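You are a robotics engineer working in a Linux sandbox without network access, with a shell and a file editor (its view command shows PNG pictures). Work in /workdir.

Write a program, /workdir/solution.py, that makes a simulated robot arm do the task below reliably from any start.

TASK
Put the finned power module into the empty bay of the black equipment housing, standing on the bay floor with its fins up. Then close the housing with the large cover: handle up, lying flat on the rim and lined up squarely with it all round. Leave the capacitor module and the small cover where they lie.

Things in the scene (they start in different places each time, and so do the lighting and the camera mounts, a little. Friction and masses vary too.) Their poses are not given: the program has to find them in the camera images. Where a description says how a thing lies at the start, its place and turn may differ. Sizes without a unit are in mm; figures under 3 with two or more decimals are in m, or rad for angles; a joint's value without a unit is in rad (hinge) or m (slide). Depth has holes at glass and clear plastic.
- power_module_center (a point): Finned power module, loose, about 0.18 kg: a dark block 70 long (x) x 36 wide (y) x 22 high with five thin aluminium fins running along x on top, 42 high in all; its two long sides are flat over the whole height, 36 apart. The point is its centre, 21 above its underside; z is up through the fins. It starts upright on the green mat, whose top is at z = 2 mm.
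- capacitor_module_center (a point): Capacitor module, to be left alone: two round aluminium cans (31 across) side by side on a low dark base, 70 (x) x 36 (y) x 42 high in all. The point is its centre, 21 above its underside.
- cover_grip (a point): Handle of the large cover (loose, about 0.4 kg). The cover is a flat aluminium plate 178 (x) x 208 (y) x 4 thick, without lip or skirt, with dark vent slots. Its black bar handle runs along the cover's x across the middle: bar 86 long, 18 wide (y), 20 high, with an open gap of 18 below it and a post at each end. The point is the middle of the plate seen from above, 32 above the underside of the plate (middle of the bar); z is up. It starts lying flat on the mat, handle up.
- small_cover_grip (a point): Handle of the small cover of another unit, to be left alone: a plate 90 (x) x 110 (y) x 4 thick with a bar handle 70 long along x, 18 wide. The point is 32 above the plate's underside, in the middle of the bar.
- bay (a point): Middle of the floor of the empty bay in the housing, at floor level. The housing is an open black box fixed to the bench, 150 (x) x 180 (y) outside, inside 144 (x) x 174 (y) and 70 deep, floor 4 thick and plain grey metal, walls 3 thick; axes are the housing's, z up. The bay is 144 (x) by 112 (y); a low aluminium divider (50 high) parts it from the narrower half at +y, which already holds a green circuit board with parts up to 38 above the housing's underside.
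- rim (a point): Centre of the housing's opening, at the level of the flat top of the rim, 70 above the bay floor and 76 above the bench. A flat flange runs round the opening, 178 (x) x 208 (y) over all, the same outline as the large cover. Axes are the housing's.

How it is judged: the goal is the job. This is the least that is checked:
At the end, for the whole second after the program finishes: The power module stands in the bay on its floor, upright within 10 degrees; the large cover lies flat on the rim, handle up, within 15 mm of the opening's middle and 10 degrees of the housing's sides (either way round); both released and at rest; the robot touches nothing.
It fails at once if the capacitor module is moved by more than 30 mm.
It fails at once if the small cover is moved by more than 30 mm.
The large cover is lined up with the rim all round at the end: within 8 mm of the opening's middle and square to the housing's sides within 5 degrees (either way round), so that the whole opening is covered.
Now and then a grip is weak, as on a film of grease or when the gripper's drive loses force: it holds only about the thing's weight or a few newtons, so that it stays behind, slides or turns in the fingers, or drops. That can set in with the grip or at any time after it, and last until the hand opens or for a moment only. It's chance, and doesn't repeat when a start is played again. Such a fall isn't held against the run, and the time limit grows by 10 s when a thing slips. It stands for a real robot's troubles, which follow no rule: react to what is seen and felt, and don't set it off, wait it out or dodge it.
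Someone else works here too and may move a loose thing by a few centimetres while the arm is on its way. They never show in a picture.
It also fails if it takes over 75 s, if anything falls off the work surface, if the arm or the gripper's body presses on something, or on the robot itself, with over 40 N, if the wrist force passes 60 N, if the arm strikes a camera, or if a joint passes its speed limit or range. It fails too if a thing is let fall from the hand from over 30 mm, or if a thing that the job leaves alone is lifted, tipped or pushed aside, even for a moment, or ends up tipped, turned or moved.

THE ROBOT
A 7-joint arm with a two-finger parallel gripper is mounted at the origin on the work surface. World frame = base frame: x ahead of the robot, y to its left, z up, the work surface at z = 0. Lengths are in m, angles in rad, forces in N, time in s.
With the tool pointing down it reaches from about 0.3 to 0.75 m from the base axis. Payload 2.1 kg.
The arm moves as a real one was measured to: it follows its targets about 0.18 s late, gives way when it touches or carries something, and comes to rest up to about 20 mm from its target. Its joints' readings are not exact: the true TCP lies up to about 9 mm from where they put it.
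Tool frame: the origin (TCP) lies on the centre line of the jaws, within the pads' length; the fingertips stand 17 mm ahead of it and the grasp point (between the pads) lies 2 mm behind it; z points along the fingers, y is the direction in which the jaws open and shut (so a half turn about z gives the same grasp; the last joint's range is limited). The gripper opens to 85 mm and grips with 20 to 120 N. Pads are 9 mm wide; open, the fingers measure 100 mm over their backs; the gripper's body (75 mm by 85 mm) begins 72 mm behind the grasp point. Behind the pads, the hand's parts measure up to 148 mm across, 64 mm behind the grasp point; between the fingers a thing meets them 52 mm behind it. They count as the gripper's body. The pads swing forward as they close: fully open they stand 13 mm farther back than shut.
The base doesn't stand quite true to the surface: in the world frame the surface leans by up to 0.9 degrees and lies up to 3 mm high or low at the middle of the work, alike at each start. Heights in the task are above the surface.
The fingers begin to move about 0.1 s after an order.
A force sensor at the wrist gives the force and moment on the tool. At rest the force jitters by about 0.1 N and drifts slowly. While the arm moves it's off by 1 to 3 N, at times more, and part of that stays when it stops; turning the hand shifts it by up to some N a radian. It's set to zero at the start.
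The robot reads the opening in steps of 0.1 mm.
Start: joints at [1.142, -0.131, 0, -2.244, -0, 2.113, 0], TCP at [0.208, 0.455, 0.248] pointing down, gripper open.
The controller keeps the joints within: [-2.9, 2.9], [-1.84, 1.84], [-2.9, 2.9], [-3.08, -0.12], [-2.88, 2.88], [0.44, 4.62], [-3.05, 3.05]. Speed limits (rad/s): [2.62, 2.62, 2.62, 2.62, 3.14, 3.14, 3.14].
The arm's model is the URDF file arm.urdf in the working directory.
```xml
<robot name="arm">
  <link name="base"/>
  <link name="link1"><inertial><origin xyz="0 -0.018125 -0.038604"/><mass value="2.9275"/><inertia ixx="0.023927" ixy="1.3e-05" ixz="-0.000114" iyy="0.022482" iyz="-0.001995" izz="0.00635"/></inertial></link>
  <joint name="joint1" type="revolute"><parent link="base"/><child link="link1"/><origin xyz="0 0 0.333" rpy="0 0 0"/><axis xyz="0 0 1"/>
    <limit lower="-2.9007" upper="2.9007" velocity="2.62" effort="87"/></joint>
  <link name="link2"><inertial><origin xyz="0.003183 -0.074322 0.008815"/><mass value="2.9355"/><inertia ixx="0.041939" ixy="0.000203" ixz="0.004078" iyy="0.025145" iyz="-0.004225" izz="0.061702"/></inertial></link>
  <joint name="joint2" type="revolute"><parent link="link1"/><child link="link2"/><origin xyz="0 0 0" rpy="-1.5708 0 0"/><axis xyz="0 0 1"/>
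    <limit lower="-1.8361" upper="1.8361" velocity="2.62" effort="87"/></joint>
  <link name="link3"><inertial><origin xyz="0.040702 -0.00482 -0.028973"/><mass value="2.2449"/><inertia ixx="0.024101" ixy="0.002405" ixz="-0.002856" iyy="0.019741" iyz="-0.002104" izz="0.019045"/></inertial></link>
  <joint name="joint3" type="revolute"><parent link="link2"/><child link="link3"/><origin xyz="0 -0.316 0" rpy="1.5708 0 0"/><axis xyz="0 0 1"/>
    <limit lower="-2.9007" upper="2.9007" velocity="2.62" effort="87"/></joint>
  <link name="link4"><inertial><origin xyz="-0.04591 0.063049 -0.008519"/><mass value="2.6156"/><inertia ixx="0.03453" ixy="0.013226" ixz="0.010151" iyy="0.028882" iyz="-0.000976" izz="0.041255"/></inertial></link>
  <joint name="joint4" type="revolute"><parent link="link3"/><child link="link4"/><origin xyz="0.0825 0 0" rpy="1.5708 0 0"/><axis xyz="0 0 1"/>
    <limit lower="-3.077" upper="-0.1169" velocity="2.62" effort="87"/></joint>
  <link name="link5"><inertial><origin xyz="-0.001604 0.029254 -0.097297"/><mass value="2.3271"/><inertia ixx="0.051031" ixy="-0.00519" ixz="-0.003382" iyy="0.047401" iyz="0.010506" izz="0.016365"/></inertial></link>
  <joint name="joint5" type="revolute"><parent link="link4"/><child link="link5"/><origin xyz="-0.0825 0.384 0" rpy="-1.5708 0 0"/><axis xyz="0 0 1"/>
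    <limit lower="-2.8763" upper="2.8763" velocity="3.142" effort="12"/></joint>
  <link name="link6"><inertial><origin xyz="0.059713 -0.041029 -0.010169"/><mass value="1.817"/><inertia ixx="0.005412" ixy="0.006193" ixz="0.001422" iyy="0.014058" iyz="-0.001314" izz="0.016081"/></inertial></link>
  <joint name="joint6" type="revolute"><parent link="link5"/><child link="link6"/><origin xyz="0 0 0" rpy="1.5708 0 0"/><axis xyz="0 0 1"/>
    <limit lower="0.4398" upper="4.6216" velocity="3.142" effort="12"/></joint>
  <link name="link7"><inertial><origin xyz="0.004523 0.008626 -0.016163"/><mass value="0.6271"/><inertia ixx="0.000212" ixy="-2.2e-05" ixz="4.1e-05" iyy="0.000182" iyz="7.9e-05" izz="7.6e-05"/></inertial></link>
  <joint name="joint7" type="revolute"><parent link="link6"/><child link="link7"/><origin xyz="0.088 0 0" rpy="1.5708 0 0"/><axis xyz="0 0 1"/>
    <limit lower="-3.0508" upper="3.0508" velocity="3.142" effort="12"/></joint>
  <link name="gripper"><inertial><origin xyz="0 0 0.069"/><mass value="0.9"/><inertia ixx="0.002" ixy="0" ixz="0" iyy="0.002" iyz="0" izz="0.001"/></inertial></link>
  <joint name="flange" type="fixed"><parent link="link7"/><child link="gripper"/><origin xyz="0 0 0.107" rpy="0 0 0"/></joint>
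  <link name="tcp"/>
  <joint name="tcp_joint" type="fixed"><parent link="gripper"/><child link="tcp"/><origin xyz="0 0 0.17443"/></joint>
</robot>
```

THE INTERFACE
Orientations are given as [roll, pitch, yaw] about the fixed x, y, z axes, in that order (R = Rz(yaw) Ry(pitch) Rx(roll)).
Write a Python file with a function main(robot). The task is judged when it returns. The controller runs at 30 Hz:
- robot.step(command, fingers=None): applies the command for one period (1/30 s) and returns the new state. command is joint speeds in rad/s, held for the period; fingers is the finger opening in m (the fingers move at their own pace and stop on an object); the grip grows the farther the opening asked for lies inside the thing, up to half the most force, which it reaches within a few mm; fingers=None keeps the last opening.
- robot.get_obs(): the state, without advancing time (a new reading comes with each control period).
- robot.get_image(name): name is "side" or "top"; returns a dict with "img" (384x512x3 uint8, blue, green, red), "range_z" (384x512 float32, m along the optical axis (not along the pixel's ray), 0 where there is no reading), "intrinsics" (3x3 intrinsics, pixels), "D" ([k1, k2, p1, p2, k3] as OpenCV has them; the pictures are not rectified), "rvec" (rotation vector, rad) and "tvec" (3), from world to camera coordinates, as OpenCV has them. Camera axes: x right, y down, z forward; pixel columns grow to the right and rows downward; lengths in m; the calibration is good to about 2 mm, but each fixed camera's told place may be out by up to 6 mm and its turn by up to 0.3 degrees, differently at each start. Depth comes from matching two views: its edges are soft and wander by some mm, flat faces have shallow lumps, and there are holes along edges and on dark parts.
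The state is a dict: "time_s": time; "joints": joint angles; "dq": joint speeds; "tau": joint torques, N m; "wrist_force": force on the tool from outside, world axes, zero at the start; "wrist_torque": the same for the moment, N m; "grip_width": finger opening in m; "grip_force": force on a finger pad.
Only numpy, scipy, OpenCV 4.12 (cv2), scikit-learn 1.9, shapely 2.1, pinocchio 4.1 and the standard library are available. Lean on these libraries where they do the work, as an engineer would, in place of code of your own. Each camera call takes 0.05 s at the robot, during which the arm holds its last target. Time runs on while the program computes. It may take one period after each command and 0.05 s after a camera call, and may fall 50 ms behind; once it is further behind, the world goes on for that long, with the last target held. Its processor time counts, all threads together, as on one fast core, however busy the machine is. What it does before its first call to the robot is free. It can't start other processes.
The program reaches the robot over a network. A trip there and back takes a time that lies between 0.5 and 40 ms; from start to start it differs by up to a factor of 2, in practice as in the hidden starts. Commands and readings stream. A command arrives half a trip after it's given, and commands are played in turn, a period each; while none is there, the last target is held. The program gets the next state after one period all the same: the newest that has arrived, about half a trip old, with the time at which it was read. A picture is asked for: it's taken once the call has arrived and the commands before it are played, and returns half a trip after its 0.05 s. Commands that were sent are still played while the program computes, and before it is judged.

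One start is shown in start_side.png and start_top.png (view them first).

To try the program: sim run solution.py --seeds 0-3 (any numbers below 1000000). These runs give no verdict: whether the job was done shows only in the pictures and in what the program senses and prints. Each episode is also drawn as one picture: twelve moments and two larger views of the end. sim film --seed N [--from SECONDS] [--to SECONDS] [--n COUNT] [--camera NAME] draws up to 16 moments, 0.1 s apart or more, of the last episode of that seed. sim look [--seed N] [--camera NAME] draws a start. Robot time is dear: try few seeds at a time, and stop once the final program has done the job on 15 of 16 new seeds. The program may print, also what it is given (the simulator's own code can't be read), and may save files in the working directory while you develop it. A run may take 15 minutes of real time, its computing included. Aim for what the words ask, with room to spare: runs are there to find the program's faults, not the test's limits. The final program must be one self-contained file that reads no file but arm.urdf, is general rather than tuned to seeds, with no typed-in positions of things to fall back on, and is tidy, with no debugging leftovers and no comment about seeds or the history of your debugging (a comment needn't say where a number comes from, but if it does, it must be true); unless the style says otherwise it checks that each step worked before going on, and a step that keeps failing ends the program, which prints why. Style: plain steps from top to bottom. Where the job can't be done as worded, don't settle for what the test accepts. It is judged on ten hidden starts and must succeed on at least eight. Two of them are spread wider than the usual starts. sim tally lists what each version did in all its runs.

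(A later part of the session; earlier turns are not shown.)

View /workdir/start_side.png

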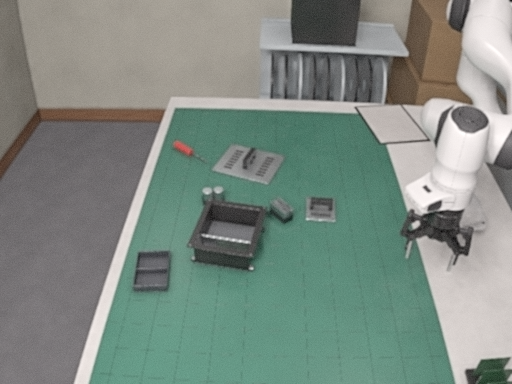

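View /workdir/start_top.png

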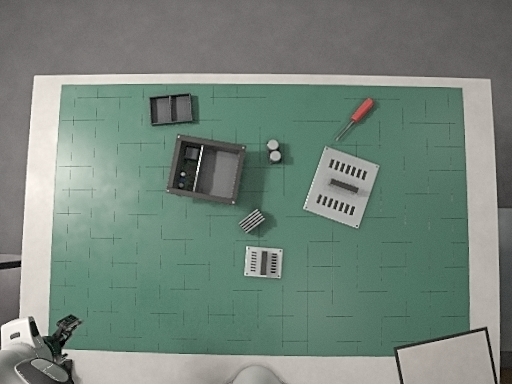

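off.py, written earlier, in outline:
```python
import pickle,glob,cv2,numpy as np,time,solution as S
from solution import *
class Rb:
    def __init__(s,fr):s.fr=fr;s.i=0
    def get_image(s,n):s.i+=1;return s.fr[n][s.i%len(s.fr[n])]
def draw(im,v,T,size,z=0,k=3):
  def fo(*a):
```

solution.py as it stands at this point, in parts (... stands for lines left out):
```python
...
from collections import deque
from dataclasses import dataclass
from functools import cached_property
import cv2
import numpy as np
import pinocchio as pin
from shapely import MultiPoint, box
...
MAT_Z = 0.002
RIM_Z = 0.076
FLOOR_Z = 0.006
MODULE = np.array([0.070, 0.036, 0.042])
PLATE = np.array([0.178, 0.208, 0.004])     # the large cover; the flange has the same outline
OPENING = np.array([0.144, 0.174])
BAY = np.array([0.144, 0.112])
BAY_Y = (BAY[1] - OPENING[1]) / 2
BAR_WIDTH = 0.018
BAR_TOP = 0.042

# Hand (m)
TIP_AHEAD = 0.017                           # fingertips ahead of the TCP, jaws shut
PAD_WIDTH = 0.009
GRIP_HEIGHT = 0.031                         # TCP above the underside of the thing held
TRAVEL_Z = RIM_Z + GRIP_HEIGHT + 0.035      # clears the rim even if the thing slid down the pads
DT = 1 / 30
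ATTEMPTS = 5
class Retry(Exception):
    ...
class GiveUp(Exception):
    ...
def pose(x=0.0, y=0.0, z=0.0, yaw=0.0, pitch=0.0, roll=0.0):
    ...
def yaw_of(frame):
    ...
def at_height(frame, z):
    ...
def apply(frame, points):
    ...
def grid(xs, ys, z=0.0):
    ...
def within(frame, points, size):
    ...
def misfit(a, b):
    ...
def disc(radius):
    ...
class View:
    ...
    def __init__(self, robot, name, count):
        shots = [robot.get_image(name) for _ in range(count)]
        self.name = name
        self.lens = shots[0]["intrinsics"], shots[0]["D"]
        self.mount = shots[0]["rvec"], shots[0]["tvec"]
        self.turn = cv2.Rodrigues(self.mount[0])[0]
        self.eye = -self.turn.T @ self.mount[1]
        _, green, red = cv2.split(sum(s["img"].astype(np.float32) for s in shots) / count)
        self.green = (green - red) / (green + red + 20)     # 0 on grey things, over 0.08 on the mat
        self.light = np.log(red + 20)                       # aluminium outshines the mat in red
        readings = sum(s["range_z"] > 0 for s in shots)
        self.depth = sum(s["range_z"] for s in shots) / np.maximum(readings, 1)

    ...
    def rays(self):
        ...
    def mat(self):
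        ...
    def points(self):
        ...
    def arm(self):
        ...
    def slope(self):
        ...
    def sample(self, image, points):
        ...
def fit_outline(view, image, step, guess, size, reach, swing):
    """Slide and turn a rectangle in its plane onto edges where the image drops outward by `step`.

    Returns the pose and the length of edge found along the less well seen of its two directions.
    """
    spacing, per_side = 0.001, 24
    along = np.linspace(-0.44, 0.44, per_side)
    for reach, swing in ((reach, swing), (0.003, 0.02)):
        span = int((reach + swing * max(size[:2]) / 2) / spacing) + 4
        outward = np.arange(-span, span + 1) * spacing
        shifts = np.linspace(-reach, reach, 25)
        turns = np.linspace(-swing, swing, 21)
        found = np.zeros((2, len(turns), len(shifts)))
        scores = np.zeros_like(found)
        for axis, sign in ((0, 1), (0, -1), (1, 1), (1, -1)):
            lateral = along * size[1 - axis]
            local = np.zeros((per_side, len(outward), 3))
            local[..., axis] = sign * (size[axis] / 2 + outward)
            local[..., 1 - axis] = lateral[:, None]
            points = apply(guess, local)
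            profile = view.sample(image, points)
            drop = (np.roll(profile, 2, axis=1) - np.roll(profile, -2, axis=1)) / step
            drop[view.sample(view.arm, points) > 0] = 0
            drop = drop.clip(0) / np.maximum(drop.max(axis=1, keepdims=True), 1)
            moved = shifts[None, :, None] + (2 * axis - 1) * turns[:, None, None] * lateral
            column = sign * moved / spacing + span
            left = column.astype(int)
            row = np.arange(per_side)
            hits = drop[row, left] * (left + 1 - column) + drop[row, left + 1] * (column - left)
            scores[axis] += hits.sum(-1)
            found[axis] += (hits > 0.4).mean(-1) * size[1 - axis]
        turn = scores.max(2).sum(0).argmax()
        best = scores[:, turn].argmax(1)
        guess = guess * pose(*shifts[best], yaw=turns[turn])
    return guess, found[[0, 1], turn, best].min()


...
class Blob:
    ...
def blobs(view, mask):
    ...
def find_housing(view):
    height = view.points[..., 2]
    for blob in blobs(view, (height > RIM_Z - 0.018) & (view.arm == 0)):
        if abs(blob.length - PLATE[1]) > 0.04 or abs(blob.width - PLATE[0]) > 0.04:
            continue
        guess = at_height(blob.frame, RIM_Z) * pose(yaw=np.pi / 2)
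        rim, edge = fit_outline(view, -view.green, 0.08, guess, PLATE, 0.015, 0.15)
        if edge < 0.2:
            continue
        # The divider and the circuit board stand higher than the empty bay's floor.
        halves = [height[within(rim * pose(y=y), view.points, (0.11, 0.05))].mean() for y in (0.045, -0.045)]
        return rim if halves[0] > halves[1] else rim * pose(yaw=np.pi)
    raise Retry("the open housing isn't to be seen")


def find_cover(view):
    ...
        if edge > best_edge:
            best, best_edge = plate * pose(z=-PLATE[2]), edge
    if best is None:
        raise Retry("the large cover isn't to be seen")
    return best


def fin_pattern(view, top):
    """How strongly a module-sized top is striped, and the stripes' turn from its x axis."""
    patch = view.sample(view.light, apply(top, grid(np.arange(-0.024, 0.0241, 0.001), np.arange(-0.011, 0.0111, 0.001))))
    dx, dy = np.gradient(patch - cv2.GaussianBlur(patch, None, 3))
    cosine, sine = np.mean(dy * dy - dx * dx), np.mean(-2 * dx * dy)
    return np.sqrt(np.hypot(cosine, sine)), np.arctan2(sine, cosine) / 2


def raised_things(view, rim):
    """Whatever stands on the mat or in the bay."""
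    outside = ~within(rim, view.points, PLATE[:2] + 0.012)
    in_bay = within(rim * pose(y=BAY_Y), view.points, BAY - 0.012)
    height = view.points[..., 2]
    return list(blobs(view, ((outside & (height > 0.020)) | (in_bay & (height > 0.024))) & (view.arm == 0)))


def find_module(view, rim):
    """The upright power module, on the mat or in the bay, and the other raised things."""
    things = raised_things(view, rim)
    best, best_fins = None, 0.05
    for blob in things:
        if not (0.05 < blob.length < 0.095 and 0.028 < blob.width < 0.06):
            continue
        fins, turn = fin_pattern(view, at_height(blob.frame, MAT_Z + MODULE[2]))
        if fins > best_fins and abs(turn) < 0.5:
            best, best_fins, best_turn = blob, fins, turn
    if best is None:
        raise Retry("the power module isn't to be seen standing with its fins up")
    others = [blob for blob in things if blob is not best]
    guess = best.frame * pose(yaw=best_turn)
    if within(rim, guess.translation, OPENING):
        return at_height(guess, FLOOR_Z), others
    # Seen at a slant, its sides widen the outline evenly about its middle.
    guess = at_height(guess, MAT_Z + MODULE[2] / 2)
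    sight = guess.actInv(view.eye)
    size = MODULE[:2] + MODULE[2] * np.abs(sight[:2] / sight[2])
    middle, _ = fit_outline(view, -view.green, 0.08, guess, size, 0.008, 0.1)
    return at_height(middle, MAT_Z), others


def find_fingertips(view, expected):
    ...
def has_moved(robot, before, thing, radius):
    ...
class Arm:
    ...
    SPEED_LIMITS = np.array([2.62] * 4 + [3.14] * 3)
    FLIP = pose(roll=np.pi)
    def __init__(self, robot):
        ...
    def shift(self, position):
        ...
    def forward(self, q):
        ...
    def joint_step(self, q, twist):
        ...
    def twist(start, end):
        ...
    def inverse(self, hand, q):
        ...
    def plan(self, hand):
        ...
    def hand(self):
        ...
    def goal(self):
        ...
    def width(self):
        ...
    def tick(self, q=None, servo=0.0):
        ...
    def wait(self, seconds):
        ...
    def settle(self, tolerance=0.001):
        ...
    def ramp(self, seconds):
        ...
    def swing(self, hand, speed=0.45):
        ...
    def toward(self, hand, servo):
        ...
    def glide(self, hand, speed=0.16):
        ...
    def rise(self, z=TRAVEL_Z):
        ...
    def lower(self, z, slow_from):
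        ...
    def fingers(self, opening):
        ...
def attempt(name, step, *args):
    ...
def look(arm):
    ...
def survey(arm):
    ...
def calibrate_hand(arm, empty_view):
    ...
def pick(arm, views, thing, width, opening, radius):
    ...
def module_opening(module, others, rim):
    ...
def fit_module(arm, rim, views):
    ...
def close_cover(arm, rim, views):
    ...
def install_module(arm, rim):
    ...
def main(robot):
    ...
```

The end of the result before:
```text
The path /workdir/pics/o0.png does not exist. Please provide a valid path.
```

```bash
cd /workdir; cat > p2.py <<'E'
from off import *
np.set_printoptions(linewidth=220,suppress=True)
of=S.fit_outline
def sides(v,T,size,im):
    out=np.arange(-10,10.1,.25)*1e-3;res=[]
    for axis,sign in((0,1),(0,-1),(1,1),(1,-1)):
        l=np.zeros((40,len(out),3));l[...,axis]=sign*(size[axis]/2+out);l[...,1-axis]=np.linspace(-.42,.42,40)[:,None]*size[1-axis]
        p=v.sample(im,apply(T,l)).mean(0);d=p[:-16]-p[16:];res.append(out[d.argmax()+8]*1e3)
    return np.array(res)
for fn in fs:
    fr=pickle.load(open(fn,'rb'));v=View(Rb(fr),'top',3)
    S.fit_outline=lambda *a:(of(*a)[0],1)
    rim=find_housing(v);S.fit_outline=of;c=find_cover(v)*pose(z=.004)
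    im=np.mean([g['img'] for g in fr['top']],0)
    print(rim.translation.round(2),sides(v,rim,PLATE,-v.green),sides(v,rim,PLATE,im[...,2]-im[...,1]),sides(v,rim,PLATE,-im[...,1]),'|',sides(v,c,PLATE,v.light),sides(v,c,PLATE,im[...,2]),sides(v,c,PLATE,im[...,2]-im[...,1]))
    if fn==fs[0]:
        print(im[int(175),165:195].round().T)
E
python p2.py
```

```text
[0.59 0.33 0.08] [-4.75 -0.25 -0.5   0.  ] [-1.5   2.5   1.75  0.  ] [-0.5  3.5  3.   5.5] | [0.5  0.5  1.   1.25] [0.25 0.5  0.75 1.  ] [1.5  1.75 1.5  2.5 ]
[[ 97.  95.  92.  89.  90.  90.  88.  86.  86.  85.  84.  81.  74.  66.  73.  82.  80.  98.  98. 114. 114. 114. 114. 114. 114. 113. 113. 114. 114. 112.]
 [ 98.  96.  94.  91.  92.  92.  90.  89.  88.  88.  88.  85.  79.  72.  80.  89.  88. 107. 108. 126. 126. 127. 128. 127. 128. 126. 127. 128. 128. 126.]
 [ 99.  97.  95.  92.  92.  91.  89.  87.  86.  84.  82.  78.  71.  62.  68.  76.  72.  87.  85. 100.  98.  97.  97.  96.  96.  95.  95.  95.  96.  93.]]
[0.56 0.35 0.08] [ 0.25 -0.75 -1.25 -1.25] [ 2.75 -2.25  2.75 -2.  ] [ 4.   -4.5   3.    4.25] | [-0.25  0.    0.25  0.  ] [-0.5  -0.5   0.25 -0.25] [0.5  1.75 1.5  1.5 ]
[ 0.59 -0.29  0.08] [-1.25 -1.75 -1.75 -0.5 ] [0.75 0.   0.5  0.75] [3.   1.5  0.5  3.25] | [0.5  1.5  0.75 0.  ] [ 0.5   1.    0.25 -0.5 ] [0.5  2.5  1.   0.75]
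[ 0.6  -0.28  0.08] [-0.5  -5.25 -5.25  0.  ] [ 3.75 -3.   -1.    2.5 ] [ 3.5  -1.75 -2.25  3.75] | [0.5  0.5  0.75 0.75] [0.25 0.25 0.5  0.75] [1.5  1.25 2.   1.  ]
[ 0.64 -0.2   0.08] [-2.   -1.75 -5.75 -0.25] [ 2.25 -0.75 -2.25  2.5 ] [ 2.25  7.25 -2.25  4.  ] | [0.75 0.25 0.5  0.25] [0.5  0.   0.25 0.25] [1.25 1.25 1.5  1.75]
[ 0.49 -0.19  0.08] [-4.5   0.   -5.5   0.25] [-3.25  3.5  -1.75  2.  ] [-1.    3.75 -2.75  3.75] | [ 0.5  0.5 -1.   0. ] [ 0.25  0.25 -1.    0.  ] [-1.    2.25 -1.75  0.25]
[0.49 0.28 0.08] [-6.75  0.   -0.75 -6.5 ] [-3.75  3.5   3.5  -3.25] [-3.    4.    3.25 -4.  ] | [ 0.75  0.5  -0.5   0.  ] [ 0.25  0.25 -0.5  -0.5 ] [0.25 1.75 0.75 0.75]
[ 0.54 -0.24  0.08] [-0.5  -3.   -2.75 -1.  ] [ 0.5   0.25 -1.    2.  ] [ 3.25 -0.25  1.    3.25] | [0.5  0.75 0.25 1.5 ] [0.25 0.5  0.   1.  ] [ 1.5   1.75 -0.25  2.  ]
[0.58 0.29 0.08] [-5.5  -0.25  0.75 -7.  ] [-3.5   3.5   3.25 -3.  ] [-2.5   3.5   4.25 -3.25] | [1.   1.   0.75 0.5 ] [0.75 0.5  0.5  0.5 ] [2.25 0.5  1.   1.5 ]
[0.6  0.28 0.08] [ 0.25 -6.25 -1.5  -0.75] [ 3.25 -3.25  2.   -1.5 ] [ 4.   -3.25  2.25  5.25] | [ 0.5   0.75 -0.25  0.25] [ 0.25  0.75 -0.5   0.  ] [0.75 2.   1.25 1.  ]
[ 0.5  -0.33  0.08] [ 0.75  0.25 -1.75 -1.5 ] [ 1.5  -1.   -0.75  2.5 ] [ 4.25 -3.5   2.75  2.75] | [0.75 0.5  0.75 0.75] [0.75 0.5  0.5  0.5 ] [1.25 1.25 1.75 1.5 ]
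[ 0.66 -0.19  0.08] [ 0.5  -5.75  0.   -6.25] [ 2.5  -2.25  3.5  -3.75] [ 4.   -3.25  4.   -2.5 ] | [0.25 0.5  0.75 1.  ] [0.   0.25 0.5  0.75] [1.5  1.25 1.5  2.25]
[ 0.59 -0.35  0.08] [-2.   -1.   -0.5  -1.75] [ 1.75 -0.75  0.5   0.25] [2.75 5.   3.5  2.  ] | [0.75 0.25 0.25 0.25] [0.5 0.  0.  0. ] [2.   1.25 1.25 1.  ]
[0.56 0.25 0.08] [-3.75 -0.75 -1.    0.  ] [-1.5   2.    1.    0.25] [0.25 3.   3.   5.5 ] | [0.   1.   0.   0.75] [-0.25  0.5  -0.25  0.25] [1.5  2.75 2.   1.75]
[0.52 0.31 0.08] [-3.   -0.5   0.25 -5.  ] [ 0.25  0.25  2.75 -1.  ] [ 1.    3.5   4.   -1.75] | [0.25 0.   0.75 0.25] [-0.25 -0.25  0.25  0.25] [ 1.25  0.25  2.25 -2.  ]
[ 0.51 -0.31  0.08] [-1.5  -0.75 -1.   -1.75] [ 1.   -0.25 -0.25  1.5 ] [2.   5.   3.25 2.25] | [ 0.    0.5   0.   -0.25] [-0.25  0.25 -0.25 -0.5 ] [1.75 1.75 1.25 1.25]
```

```bash
cd /workdir; cat > p3.py <<'E'
from off import *
of=S.fit_outline;rows=[]
for fn in [fs[i] for i in(0,1,3,6,8,12)]:
    fr=pickle.load(open(fn,'rb'));v=View(Rb(fr),'top',3)
    S.fit_outline=lambda *a:(of(*a)[0],1)
    rim=find_housing(v)
    im=np.mean([g['img'] for g in fr['top']],0)
    G=apply(rim,grid(np.arange(-.11,.11,.0005),np.arange(-.125,.125,.0005)))
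    a=np.dstack([v.sample(im[...,k],G) for k in range(3)])*1.7;b=v.sample(v.green,G)*800+40
    rows.append(np.hstack([a,np.dstack([b]*3)]).clip(0,255).astype('u1'))
cv2.imwrite('pics/r.png',np.vstack([np.hstack(rows[i:i+2]) for i in(0,2,4)]))
E
python p3.py
```

View /workdir/pics/r.png

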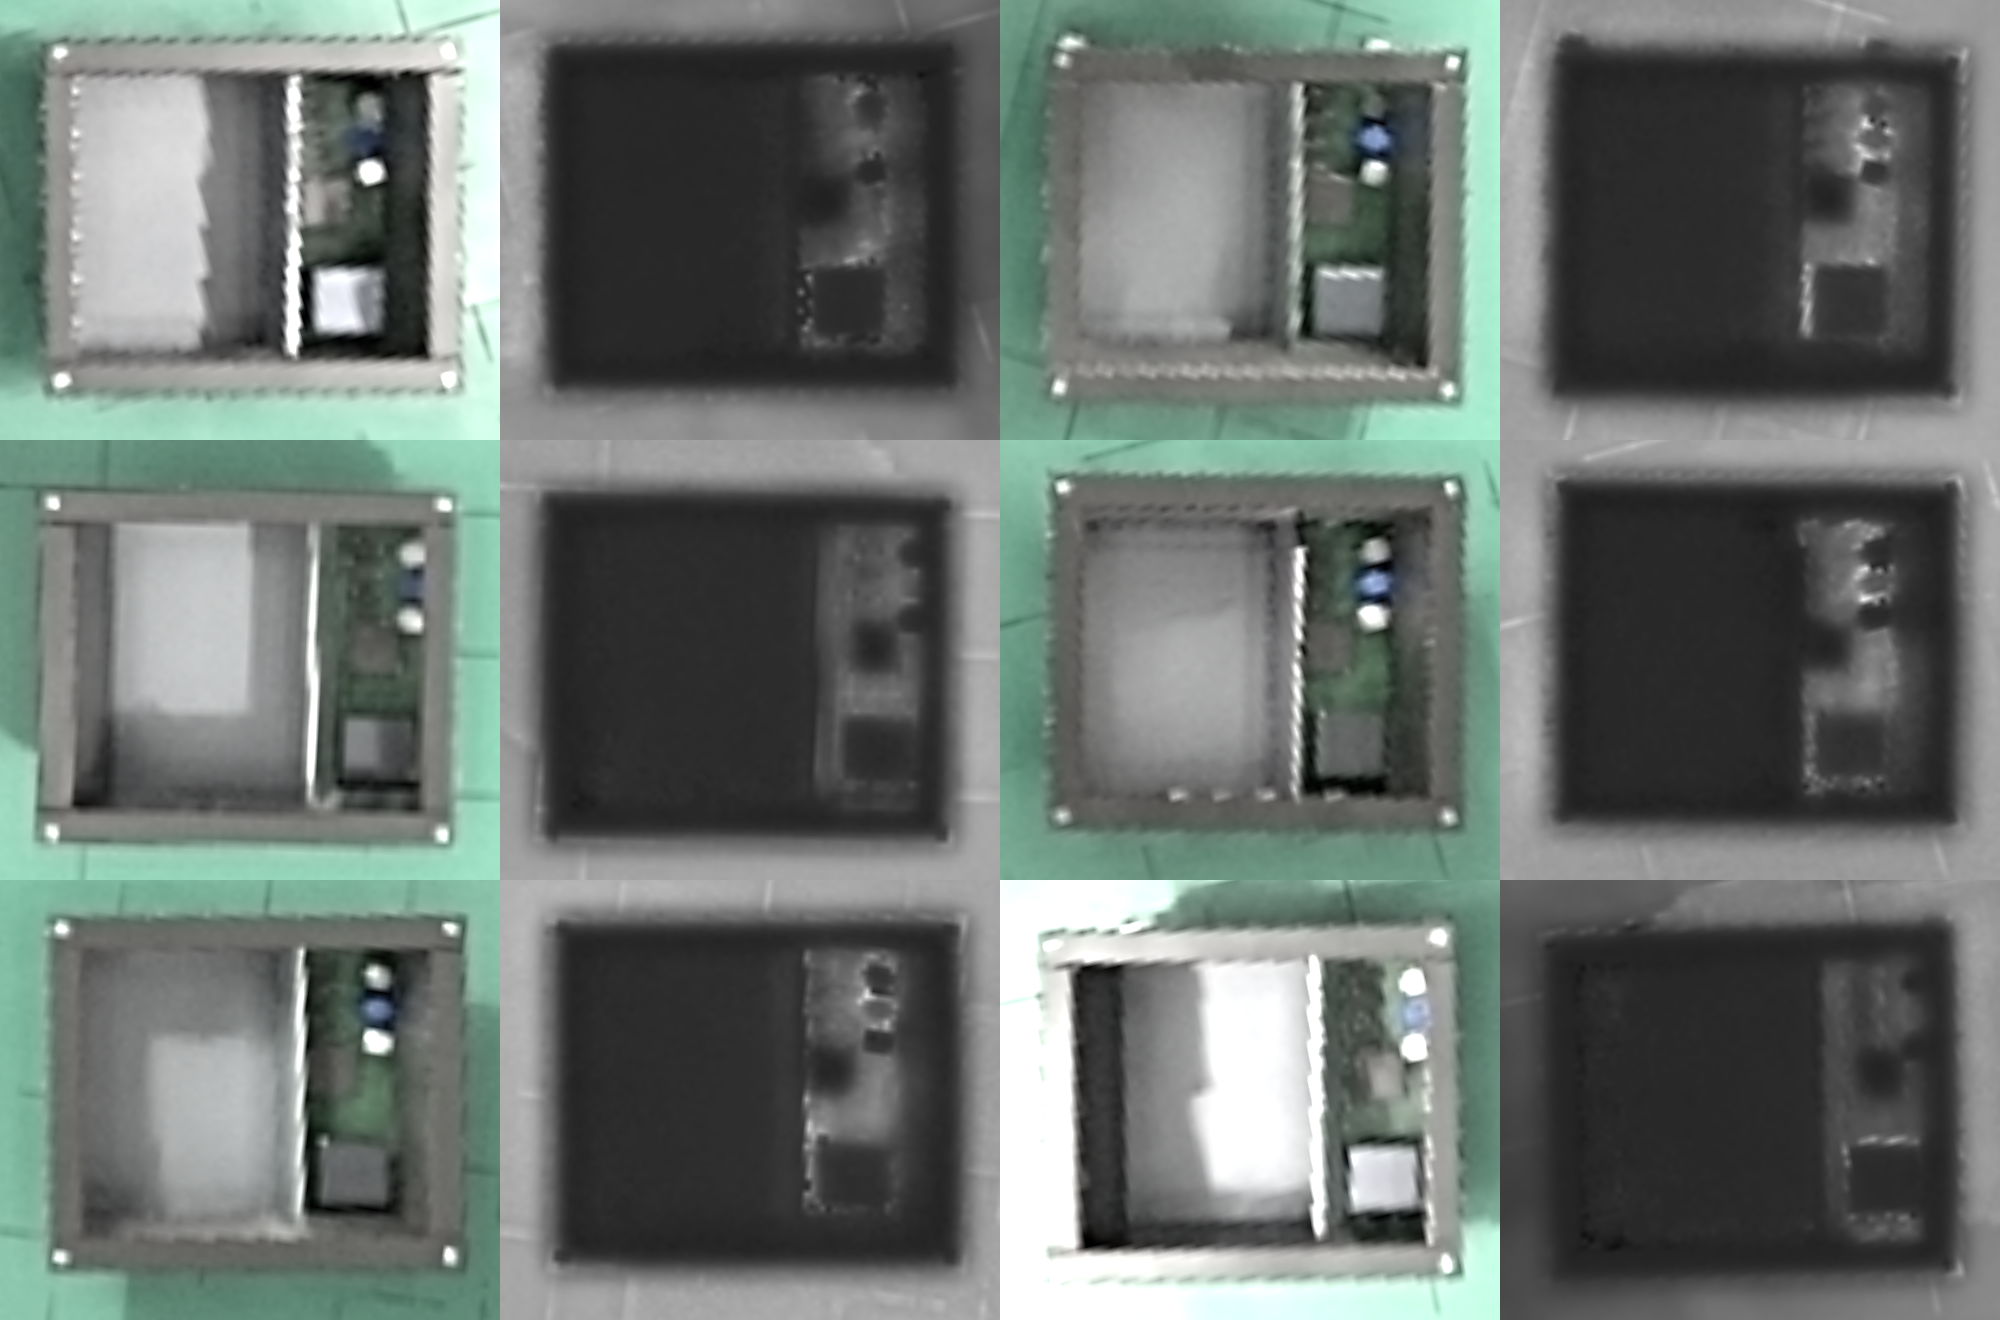

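```bash
cd /workdir; python - <<'E'
s=open('solution.py').read()
s=s.replace("""        self.light = np.log""","""        self.grey = red - green                             # unscaled, so that blur doesn't shift its edges
        self.light = np.log""")
s=s.replace("-view.green, 0.08","view.grey, 10")
s=s.replace("np.roll(profile, 2, axis=1) - np.roll(profile, -2, axis=1)","np.roll(profile, 3, axis=1) - np.roll(profile, -3, axis=1)").replace("/ spacing) + 4","/ spacing) + 5")
open('solution.py','w').write(s)
E
cat > p4.py <<'E'
from off import *
np.set_printoptions(linewidth=220,suppress=True)
for fn in fs:
    fr=pickle.load(open(fn,'rb'));v=View(Rb(fr),'top',3)
    rim=find_housing(v);o=[];ax=np.arange(-.006,.0061,.00025)
    for sx in(1,-1):
        for sy in(1,-1):
            p=cv2.GaussianBlur(v.sample(v.light,apply(rim*pose(sx*.082,sy*.097),grid(ax,ax))),None,4);i,j=np.unravel_index(p.argmax(),p.shape);o.append([ax[i],ax[j]])
    o=np.array(o)*1e3;print(o.mean(0).round(1),o.ravel())
E
python p4.py; OMP_NUM_THREADS=1 python off.py
```

View /workdir/pics/o0.png

```text
[-0.6  1.6] [-0.5   0.5  -0.75  1.75 -0.75  2.5  -0.5   1.5 ]
[-0.3  0.3] [-1.    0.75  0.25  0.25 -1.    0.5   0.5  -0.25]
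[0.4 0.8] [ 0.75  1.    0.    0.    1.    1.5  -0.25  0.5 ]
[0.8 0.8] [1.5  0.75 0.5  0.   1.   2.   0.25 0.5 ]
[1.5 0.6] [ 2.25  0.    0.   -0.25  3.    1.25  0.75  1.5 ]
[-0.2  0.8] [-0.25  0.75 -1.    1.    0.5   1.25 -0.25  0.25]
[-0.5 -0.6] [-0.75 -1.    0.    0.   -1.   -0.75 -0.25 -0.5 ]
[-0.6 -0.1] [ 0.    0.75 -0.25 -0.5  -1.    0.   -1.25 -0.5 ]
[-0.2 -1.2] [-0.75 -1.25  0.25 -1.75 -0.25 -0.5   0.   -1.25]
[0.  1.3] [ 0.25  0.25 -0.5   1.    0.5   2.25 -0.25  1.75]
[-0.9 -0.6] [-0.75  0.25 -0.5  -0.25 -1.   -0.5  -1.25 -1.75]
[-0.4  0.5] [-1.75  0.25 -0.75  1.    0.    0.    0.75  0.75]
[ 1.  -0.7] [ 1.75 -1.25  0.   -1.25  2.   -0.25  0.25 -0.25]
[-0.5  1.1] [-0.25  1.25 -0.75  0.5  -0.75  1.5  -0.25  1.25]
[ 0.7 -1.2] [ 0.25 -1.    0.75 -1.75  0.5  -1.    1.25 -1.25]
[ 1.5 -0.9] [ 1.25 -0.5   2.   -1.25  1.5  -0.75  1.25 -1.25]
   edge 0.356   edge 0.026   edge 0.356   edge 0.007   fins [0.051 1.22 ]   fins [ 0.149 -0.079]
Traceback (most recent call last):
  File "/workdir/off.py", line 22, in <module>
    rim=find_housing(v);t1=time.process_time();c=find_cover(v);t2=time.process_time();m,o=find_module(v,rim);op=module_opening(m,o,rim);t3=time.process_time()
                                                                                          ~~~~~~~~~~~^^^^^^^
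  File "/workdir/solution.py", line 270, in find_module
    guess = best.frame * pose(yaw=best_turn)
                         ~~~~^^^^^^^^^^^^^^^
  File "/workdir/solution.py", line 48, in pose
    return pin.SE3(pin.rpy.rpyToMatrix(roll, pitch, yaw), np.array([x, y, z], float))
                   ~~~~~~~~~~~~~~~~~~~^^^^^^^^^^^^^^^^^^
Boost.Python.ArgumentError: Python argument types in
    None.rpyToMatrix(float, float, numpy.float32)
did not match C++ signature:
    rpyToMatrix(Eigen::MatrixBase<Eigen::Matrix<double, 3, 1, 0, 3, 1> > rpy)
    rpyToMatrix(double roll, double pitch, double yaw)
```

```text
The path /workdir/pics/o0.png does not exist. Please provide a valid path.
```

```bash
cd /workdir; sed -i 's/pin.rpy.rpyToMatrix(roll, pitch, yaw)/pin.rpy.rpyToMatrix(np.array([roll, pitch, yaw], float))/; s/best_fins = None, 0.05/best_fins = None, 0.08/' solution.py; OMP_NUM_THREADS=1 python off.py
```

View /workdir/pics/o1.png

```text
   edge 0.356   edge 0.026   edge 0.356   edge 0.007   fins [0.051 1.22 ]   fins [ 0.149 -0.079]   edge 0.075
 [0.21 0.09 0.08] 0.07 -14.0 False 0.15
   edge 0.356   edge 0.356   edge 0.007   fins [ 0.06  -1.473]   fins [ 0.203 -0.195]   edge 0.072
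 [0.12 0.1  0.09] 0.07 15.0 False 0.1
   edge 0.356   edge 0.015   edge 0.356   edge 0.0   fins [0.082 0.01 ]   fins [ 0.039 -0.37 ]   edge 0.086
 [0.11 0.12 0.08] 0.07 -17.0 False 0.07
   edge 0.356   edge 0.026   edge 0.052   edge 0.074   edge 0.356   fins [0.05  1.292]   fins [ 0.12  -0.059]   edge 0.08
 [0.12 0.15 0.09] 0.07 3.0 False 0.08
   edge 0.356   edge 0.043   edge 0.095   edge 0.061   edge 0.356   fins [0.126 1.521]   fins [ 0.249 -0.253]   edge 0.072
 [0.12 0.15 0.1 ] 0.07 -9.0 False 0.1
   edge 0.356   edge 0.043   edge 0.356   edge 0.061   fins [0.07  1.451]   fins [0.156 0.083]   edge 0.078
 [0.15 0.15 0.11] 0.07 -7.0 False 0.09
   edge 0.356   edge 0.061   edge 0.356   edge 0.078   edge 0.026   fins [ 0.116 -1.562]   fins [0.165 0.05 ]   edge 0.076
 [0.12 0.16 0.08] 0.07 -15.0 False 0.09
   edge 0.356   edge 0.052   edge 0.356   edge 0.022   fins [0.125 0.225]   fins [0.045 1.343]   edge 0.072
 [0.12 0.11 0.1 ] 0.07 -4.0 False 0.08
   edge 0.356   edge 0.043   edge 0.356   edge 0.121   edge 0.009   fins [ 0.233 -0.304]   fins [0.05 1.57]   edge 0.081
 [0.13 0.13 0.09] 0.07 10.0 False 0.06
   edge 0.356   edge 0.044   edge 0.356   edge 0.043   fins [ 0.183 -0.068]   fins [ 0.028 -1.096]   edge 0.073
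 [0.14 0.12 0.1 ] 0.054 10.0 False 0.1
   edge 0.356   edge 0.026   edge 0.03   edge 0.356   fins [ 0.04 -1.37]   fins [ 0.154 -0.093]   fins [0.074 0.075]   edge 0.075
 [0.14 0.14 0.09] 0.07 -16.0 False 0.1
   edge 0.356   edge 0.037   edge 0.044   edge 0.356   edge 0.052   fins [0.036 1.301]   fins [ 0.161 -0.217]   edge 0.077
 [0.16 0.2  0.11] 0.07 -12.0 False 0.11
   edge 0.356   edge 0.0   edge 0.043   edge 0.356   fins [ 0.153 -0.058]   edge 0.077
 [0.14 0.14 0.09] 0.07 -11.0 False 0.11
   edge 0.356   edge 0.067   edge 0.356   edge 0.037   edge 0.059   fins [0.148 0.112]   fins [ 0.038 -1.379]   edge 0.073
 [0.14 0.19 0.11] 0.07 -8.0 False 0.09
   edge 0.356   edge 0.069   edge 0.043   edge 0.356   fins [ 0.027 -1.151]   fins [0.049 0.026]   fins [ 0.15  -0.073]   edge 0.077
 [0.15 0.16 0.11] 0.07 12.0 False 0.09
   edge 0.356   edge 0.043   edge 0.356   edge 0.0   fins [0.153 0.282]   fins [0.062 1.324]   edge 0.083
 [0.14 0.16 0.11] 0.07 -16.0 False 0.11
```

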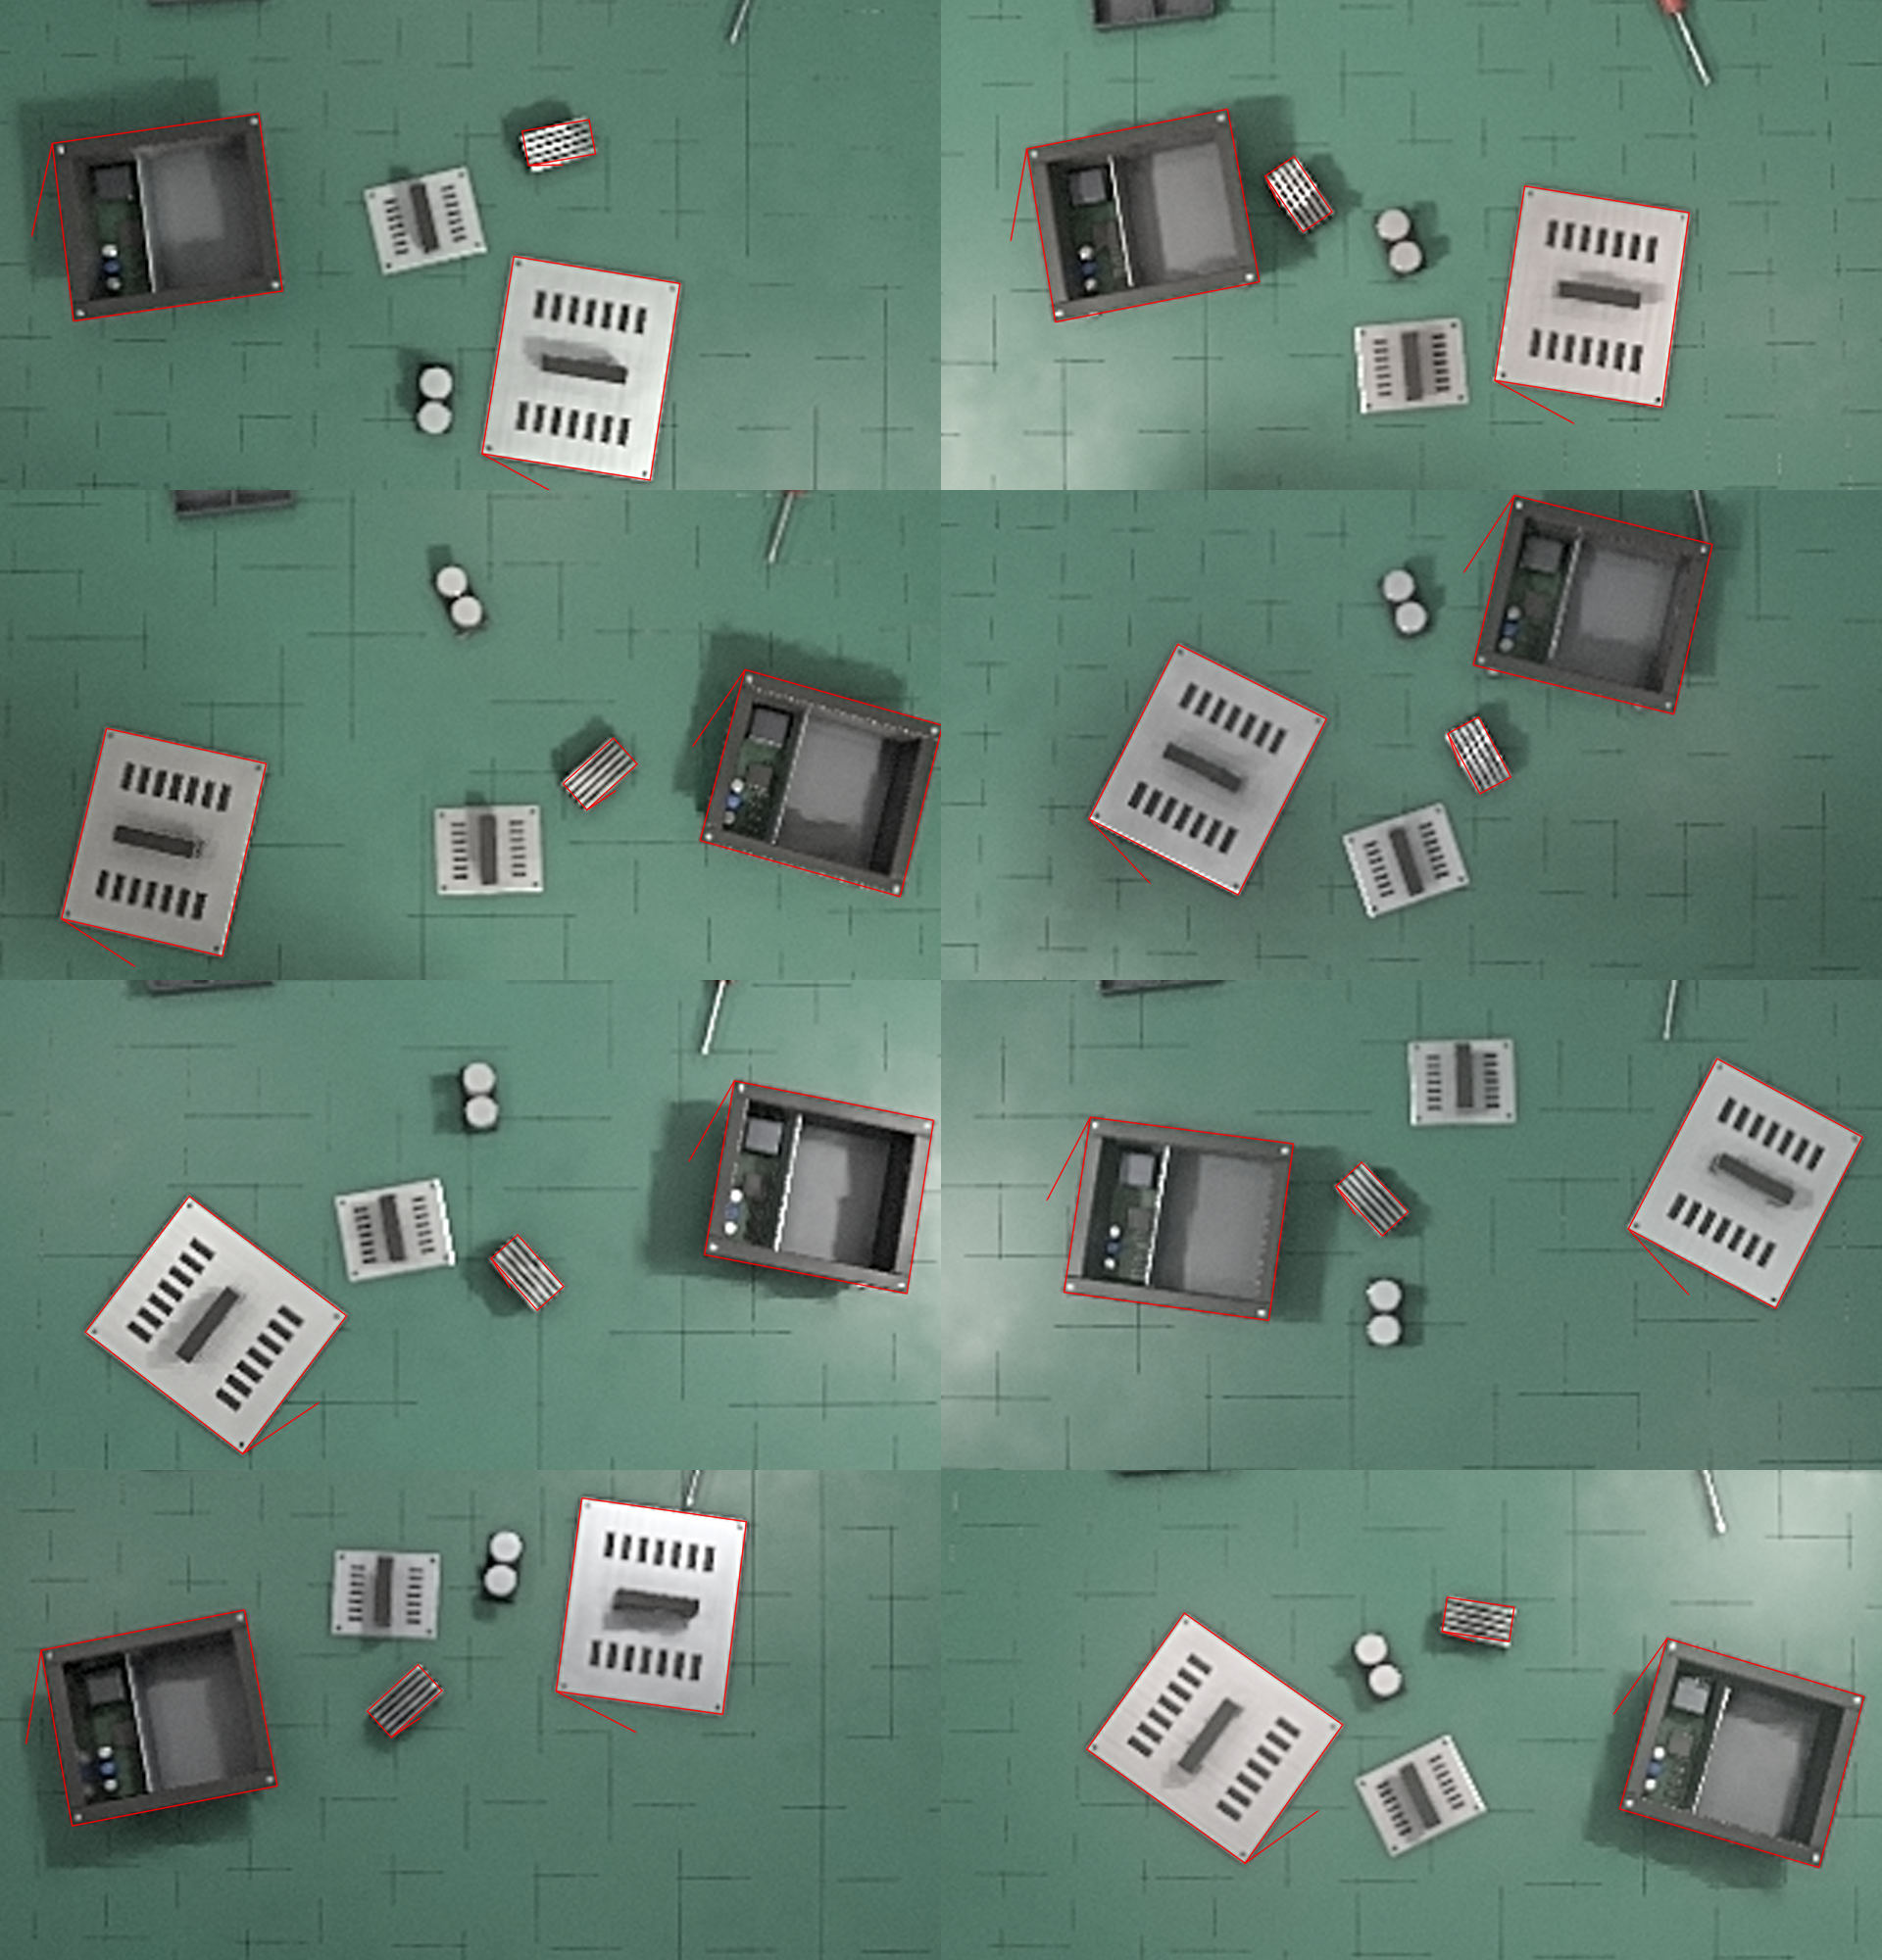

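```bash
cd /workdir; python - <<'E'
s=open('solution.py').read()
a=s.index('def fin_pattern');b=s.index('def raised_things')
s=s[:a]+'''def fin_pattern(view, top):
    """How strongly a module-sized top is striped at the fins' pitch, and the stripes' turn from its x axis."""
    xs, ys = np.arange(-24, 25) * 0.001, np.arange(-18, 19) * 0.001
    patch = view.sample(view.light, apply(top, grid(xs, ys)))
    window = np.outer(np.hanning(len(xs)), np.hanning(len(ys)))
    wave = np.abs(np.fft.rfft2(window * (patch - np.average(patch, weights=window)), (256, 256))) / window.sum()
    fx, fy = np.meshgrid(np.fft.fftfreq(256, 0.001), np.fft.rfftfreq(256, 0.001), indexing="ij")
    wave *= (np.abs(np.hypot(fx, fy) * FIN_PITCH - 1) < 0.15) & (np.abs(fx) < 0.55 * fy)
    peak = wave.argmax()
    return wave.flat[peak], np.arctan2(-fx.flat[peak], fy.flat[peak])


'''+s[b:]
s=s.replace("BAR_WIDTH =","FIN_PITCH = MODULE[1] / 4.2\nBAR_WIDTH =").replace("if fins > best_fins and abs(turn) < 0.5:","if fins > best_fins:").replace("best_fins = None, 0.08","best_fins = None, 0.04")
open('solution.py','w').write(s)
E
cat > p5.py <<'E'
from off import *
for fn in fs:
    fr=pickle.load(open(fn,'rb'));v=View(Rb(fr),'top',3);rim=find_housing(v)
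    print([(round(b.width*1e3),round(float(fin_pattern(v,at_height(b.frame,.044))[0]),3)) for b in raised_things(v,rim)],end=' ')
    m,_=find_module(v,rim);print(np.round(fin_pattern(v,at_height(m,.044)),3))
E
python p5.py
cat > dev.py <<'E'
import pickle,time,traceback,numpy as np
src=open('/workdir/solution.py').read()
S={'__name__':__name__};exec(compile(src,'solution.py','exec'),S)
class Wrap:
    def __init__(s,r):s.r=r;s.log=[];s.ims=[]
    def get_obs(s):return s.r.get_obs()
    def step(s,c,f=None):
        o=s.r.step(c,f);s.log.append((o,s.arm.q_goal,s.arm.trim.copy(),f,s.arm.offset.copy()));return o
    def get_image(s,n):
        i=s.r.get_image(n);s.ims.append((len(s.log),n,i));return i
def main(robot):
    w=Wrap(robot);A=S['Arm'];i0=A.__init__;l0=A.lower
    def init(a,r):w.arm=a;i0(a,r)
    def lower(a,z,slow_from):
        t=l0(a,z,slow_from);print('   lower t=%.1f'%a.state['time_s'],t,'z %.4f goal %.4f'%(a.hand.translation[2],z),'xy err',((a.hand.translation-a.goal.translation)[:2]*1e3).round(1));return t
    A.__init__=init;A.lower=lower
    try:S['main'](w)
    except Exception:print(traceback.format_exc()[-900:])
    finally:
        fn='data/r%d.pkl'%(int(time.time()*1000)%10**7);print(fn);pickle.dump((w.log,w.ims),open(fn,'wb'))
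E
python - <<'E'
from solution import *
class R:
    def get_obs(s):return dict(joints=np.array([1.142,-.131,0,-2.244,0,2.113,0]))
a=Arm(R())
P=[pose(.28,0,.2),pose(.72,0,TRAVEL_Z),pose(.38,0,TRAVEL_Z),pose(.62,.38,TRAVEL_Z),pose(.56,0,.132,pitch=-.8)*pose(z=.017),pose(.69,.2,.132,np.arctan2(.2,.69),pitch=-.8)*pose(z=.017)]
Q=[a.plan(p) for p in P]+[a.q_goal];print(np.round(Q,2))
print(np.array([[min(a.forward(x+s*(y-x)).translation[2] for s in np.linspace(0,1,20)) for x in Q] for y in Q]).round(3))
E
```

```text
[(36, 0.02), (34, 0.164), (28, 0.035), (21, 0.037)] [ 0.165 -0.   ]
[(37, 0.019), (28, 0.038), (39, 0.2), (24, 0.051)] [ 0.2   -0.032]
[(40, 0.084), (35, 0.027), (25, 0.063), (18, 0.071)] [ 0.084 -0.032]
[(36, 0.029), (20, 0.037), (35, 0.137), (27, 0.046)] [ 0.137 -0.   ]
[(22, 0.078), (36, 0.026), (34, 0.285), (24, 0.063)] [ 0.284 -0.032]
[(34, 0.014), (40, 0.18), (27, 0.061), (22, 0.039)] [0.176 0.032]
[(21, 0.066), (26, 0.057), (37, 0.022), (34, 0.165)] [ 0.165 -0.   ]
[(41, 0.136), (24, 0.055), (28, 0.043), (35, 0.016)] [ 0.135 -0.   ]
[(38, 0.266), (22, 0.055), (22, 0.061), (30, 0.031)] [ 0.268 -0.   ]
[(39, 0.251), (37, 0.026), (24, 0.052), (24, 0.037)] [ 0.257 -0.032]
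[(32, 0.038), (43, 0.168), (21, 0.052), (28, 0.059)] [ 0.166 -0.   ]
[(32, 0.012), (35, 0.193), (25, 0.039), (24, 0.051)] [ 0.188 -0.   ]
[(28, 0.019), (19, 0.052), (39, 0.177), (27, 0.052)] [ 0.178 -0.   ]
[(21, 0.04), (24, 0.03), (36, 0.171), (34, 0.01)] [ 0.174 -0.   ]
[(32, 0.026), (26, 0.054), (29, 0.047), (43, 0.154)] [ 0.15  -0.032]
[(44, 0.148), (33, 0.019), (27, 0.04), (24, 0.035)] [ 0.15 -0.  ]
[[-0.   -0.84  0.   -2.94 -0.    2.1  -0.  ]
 [ 0.    0.64  0.   -1.43 -0.    2.07 -0.  ]
 [-0.   -0.32  0.   -2.75 -0.    2.43  0.  ]
 [ 0.55  0.67  0.   -1.39 -0.    2.06  0.55]
 [-0.    0.13  0.   -2.8   0.    3.73 -0.  ]
 [ 0.28  0.42  0.   -2.28  0.    3.5  -0.  ]
 [ 1.14 -0.13  0.   -2.24  0.    2.11  0.  ]]
[[0.2   0.142 0.142 0.142 0.144 0.144 0.2  ]
 [0.142 0.142 0.142 0.142 0.11  0.116 0.142]
 [0.142 0.142 0.142 0.142 0.124 0.142 0.142]
 [0.142 0.142 0.142 0.142 0.11  0.116 0.142]
 [0.144 0.11  0.124 0.11  0.144 0.144 0.14 ]
 [0.144 0.116 0.142 0.116 0.144 0.144 0.144]
 [0.2   0.142 0.142 0.142 0.14  0.144 0.248]]
```

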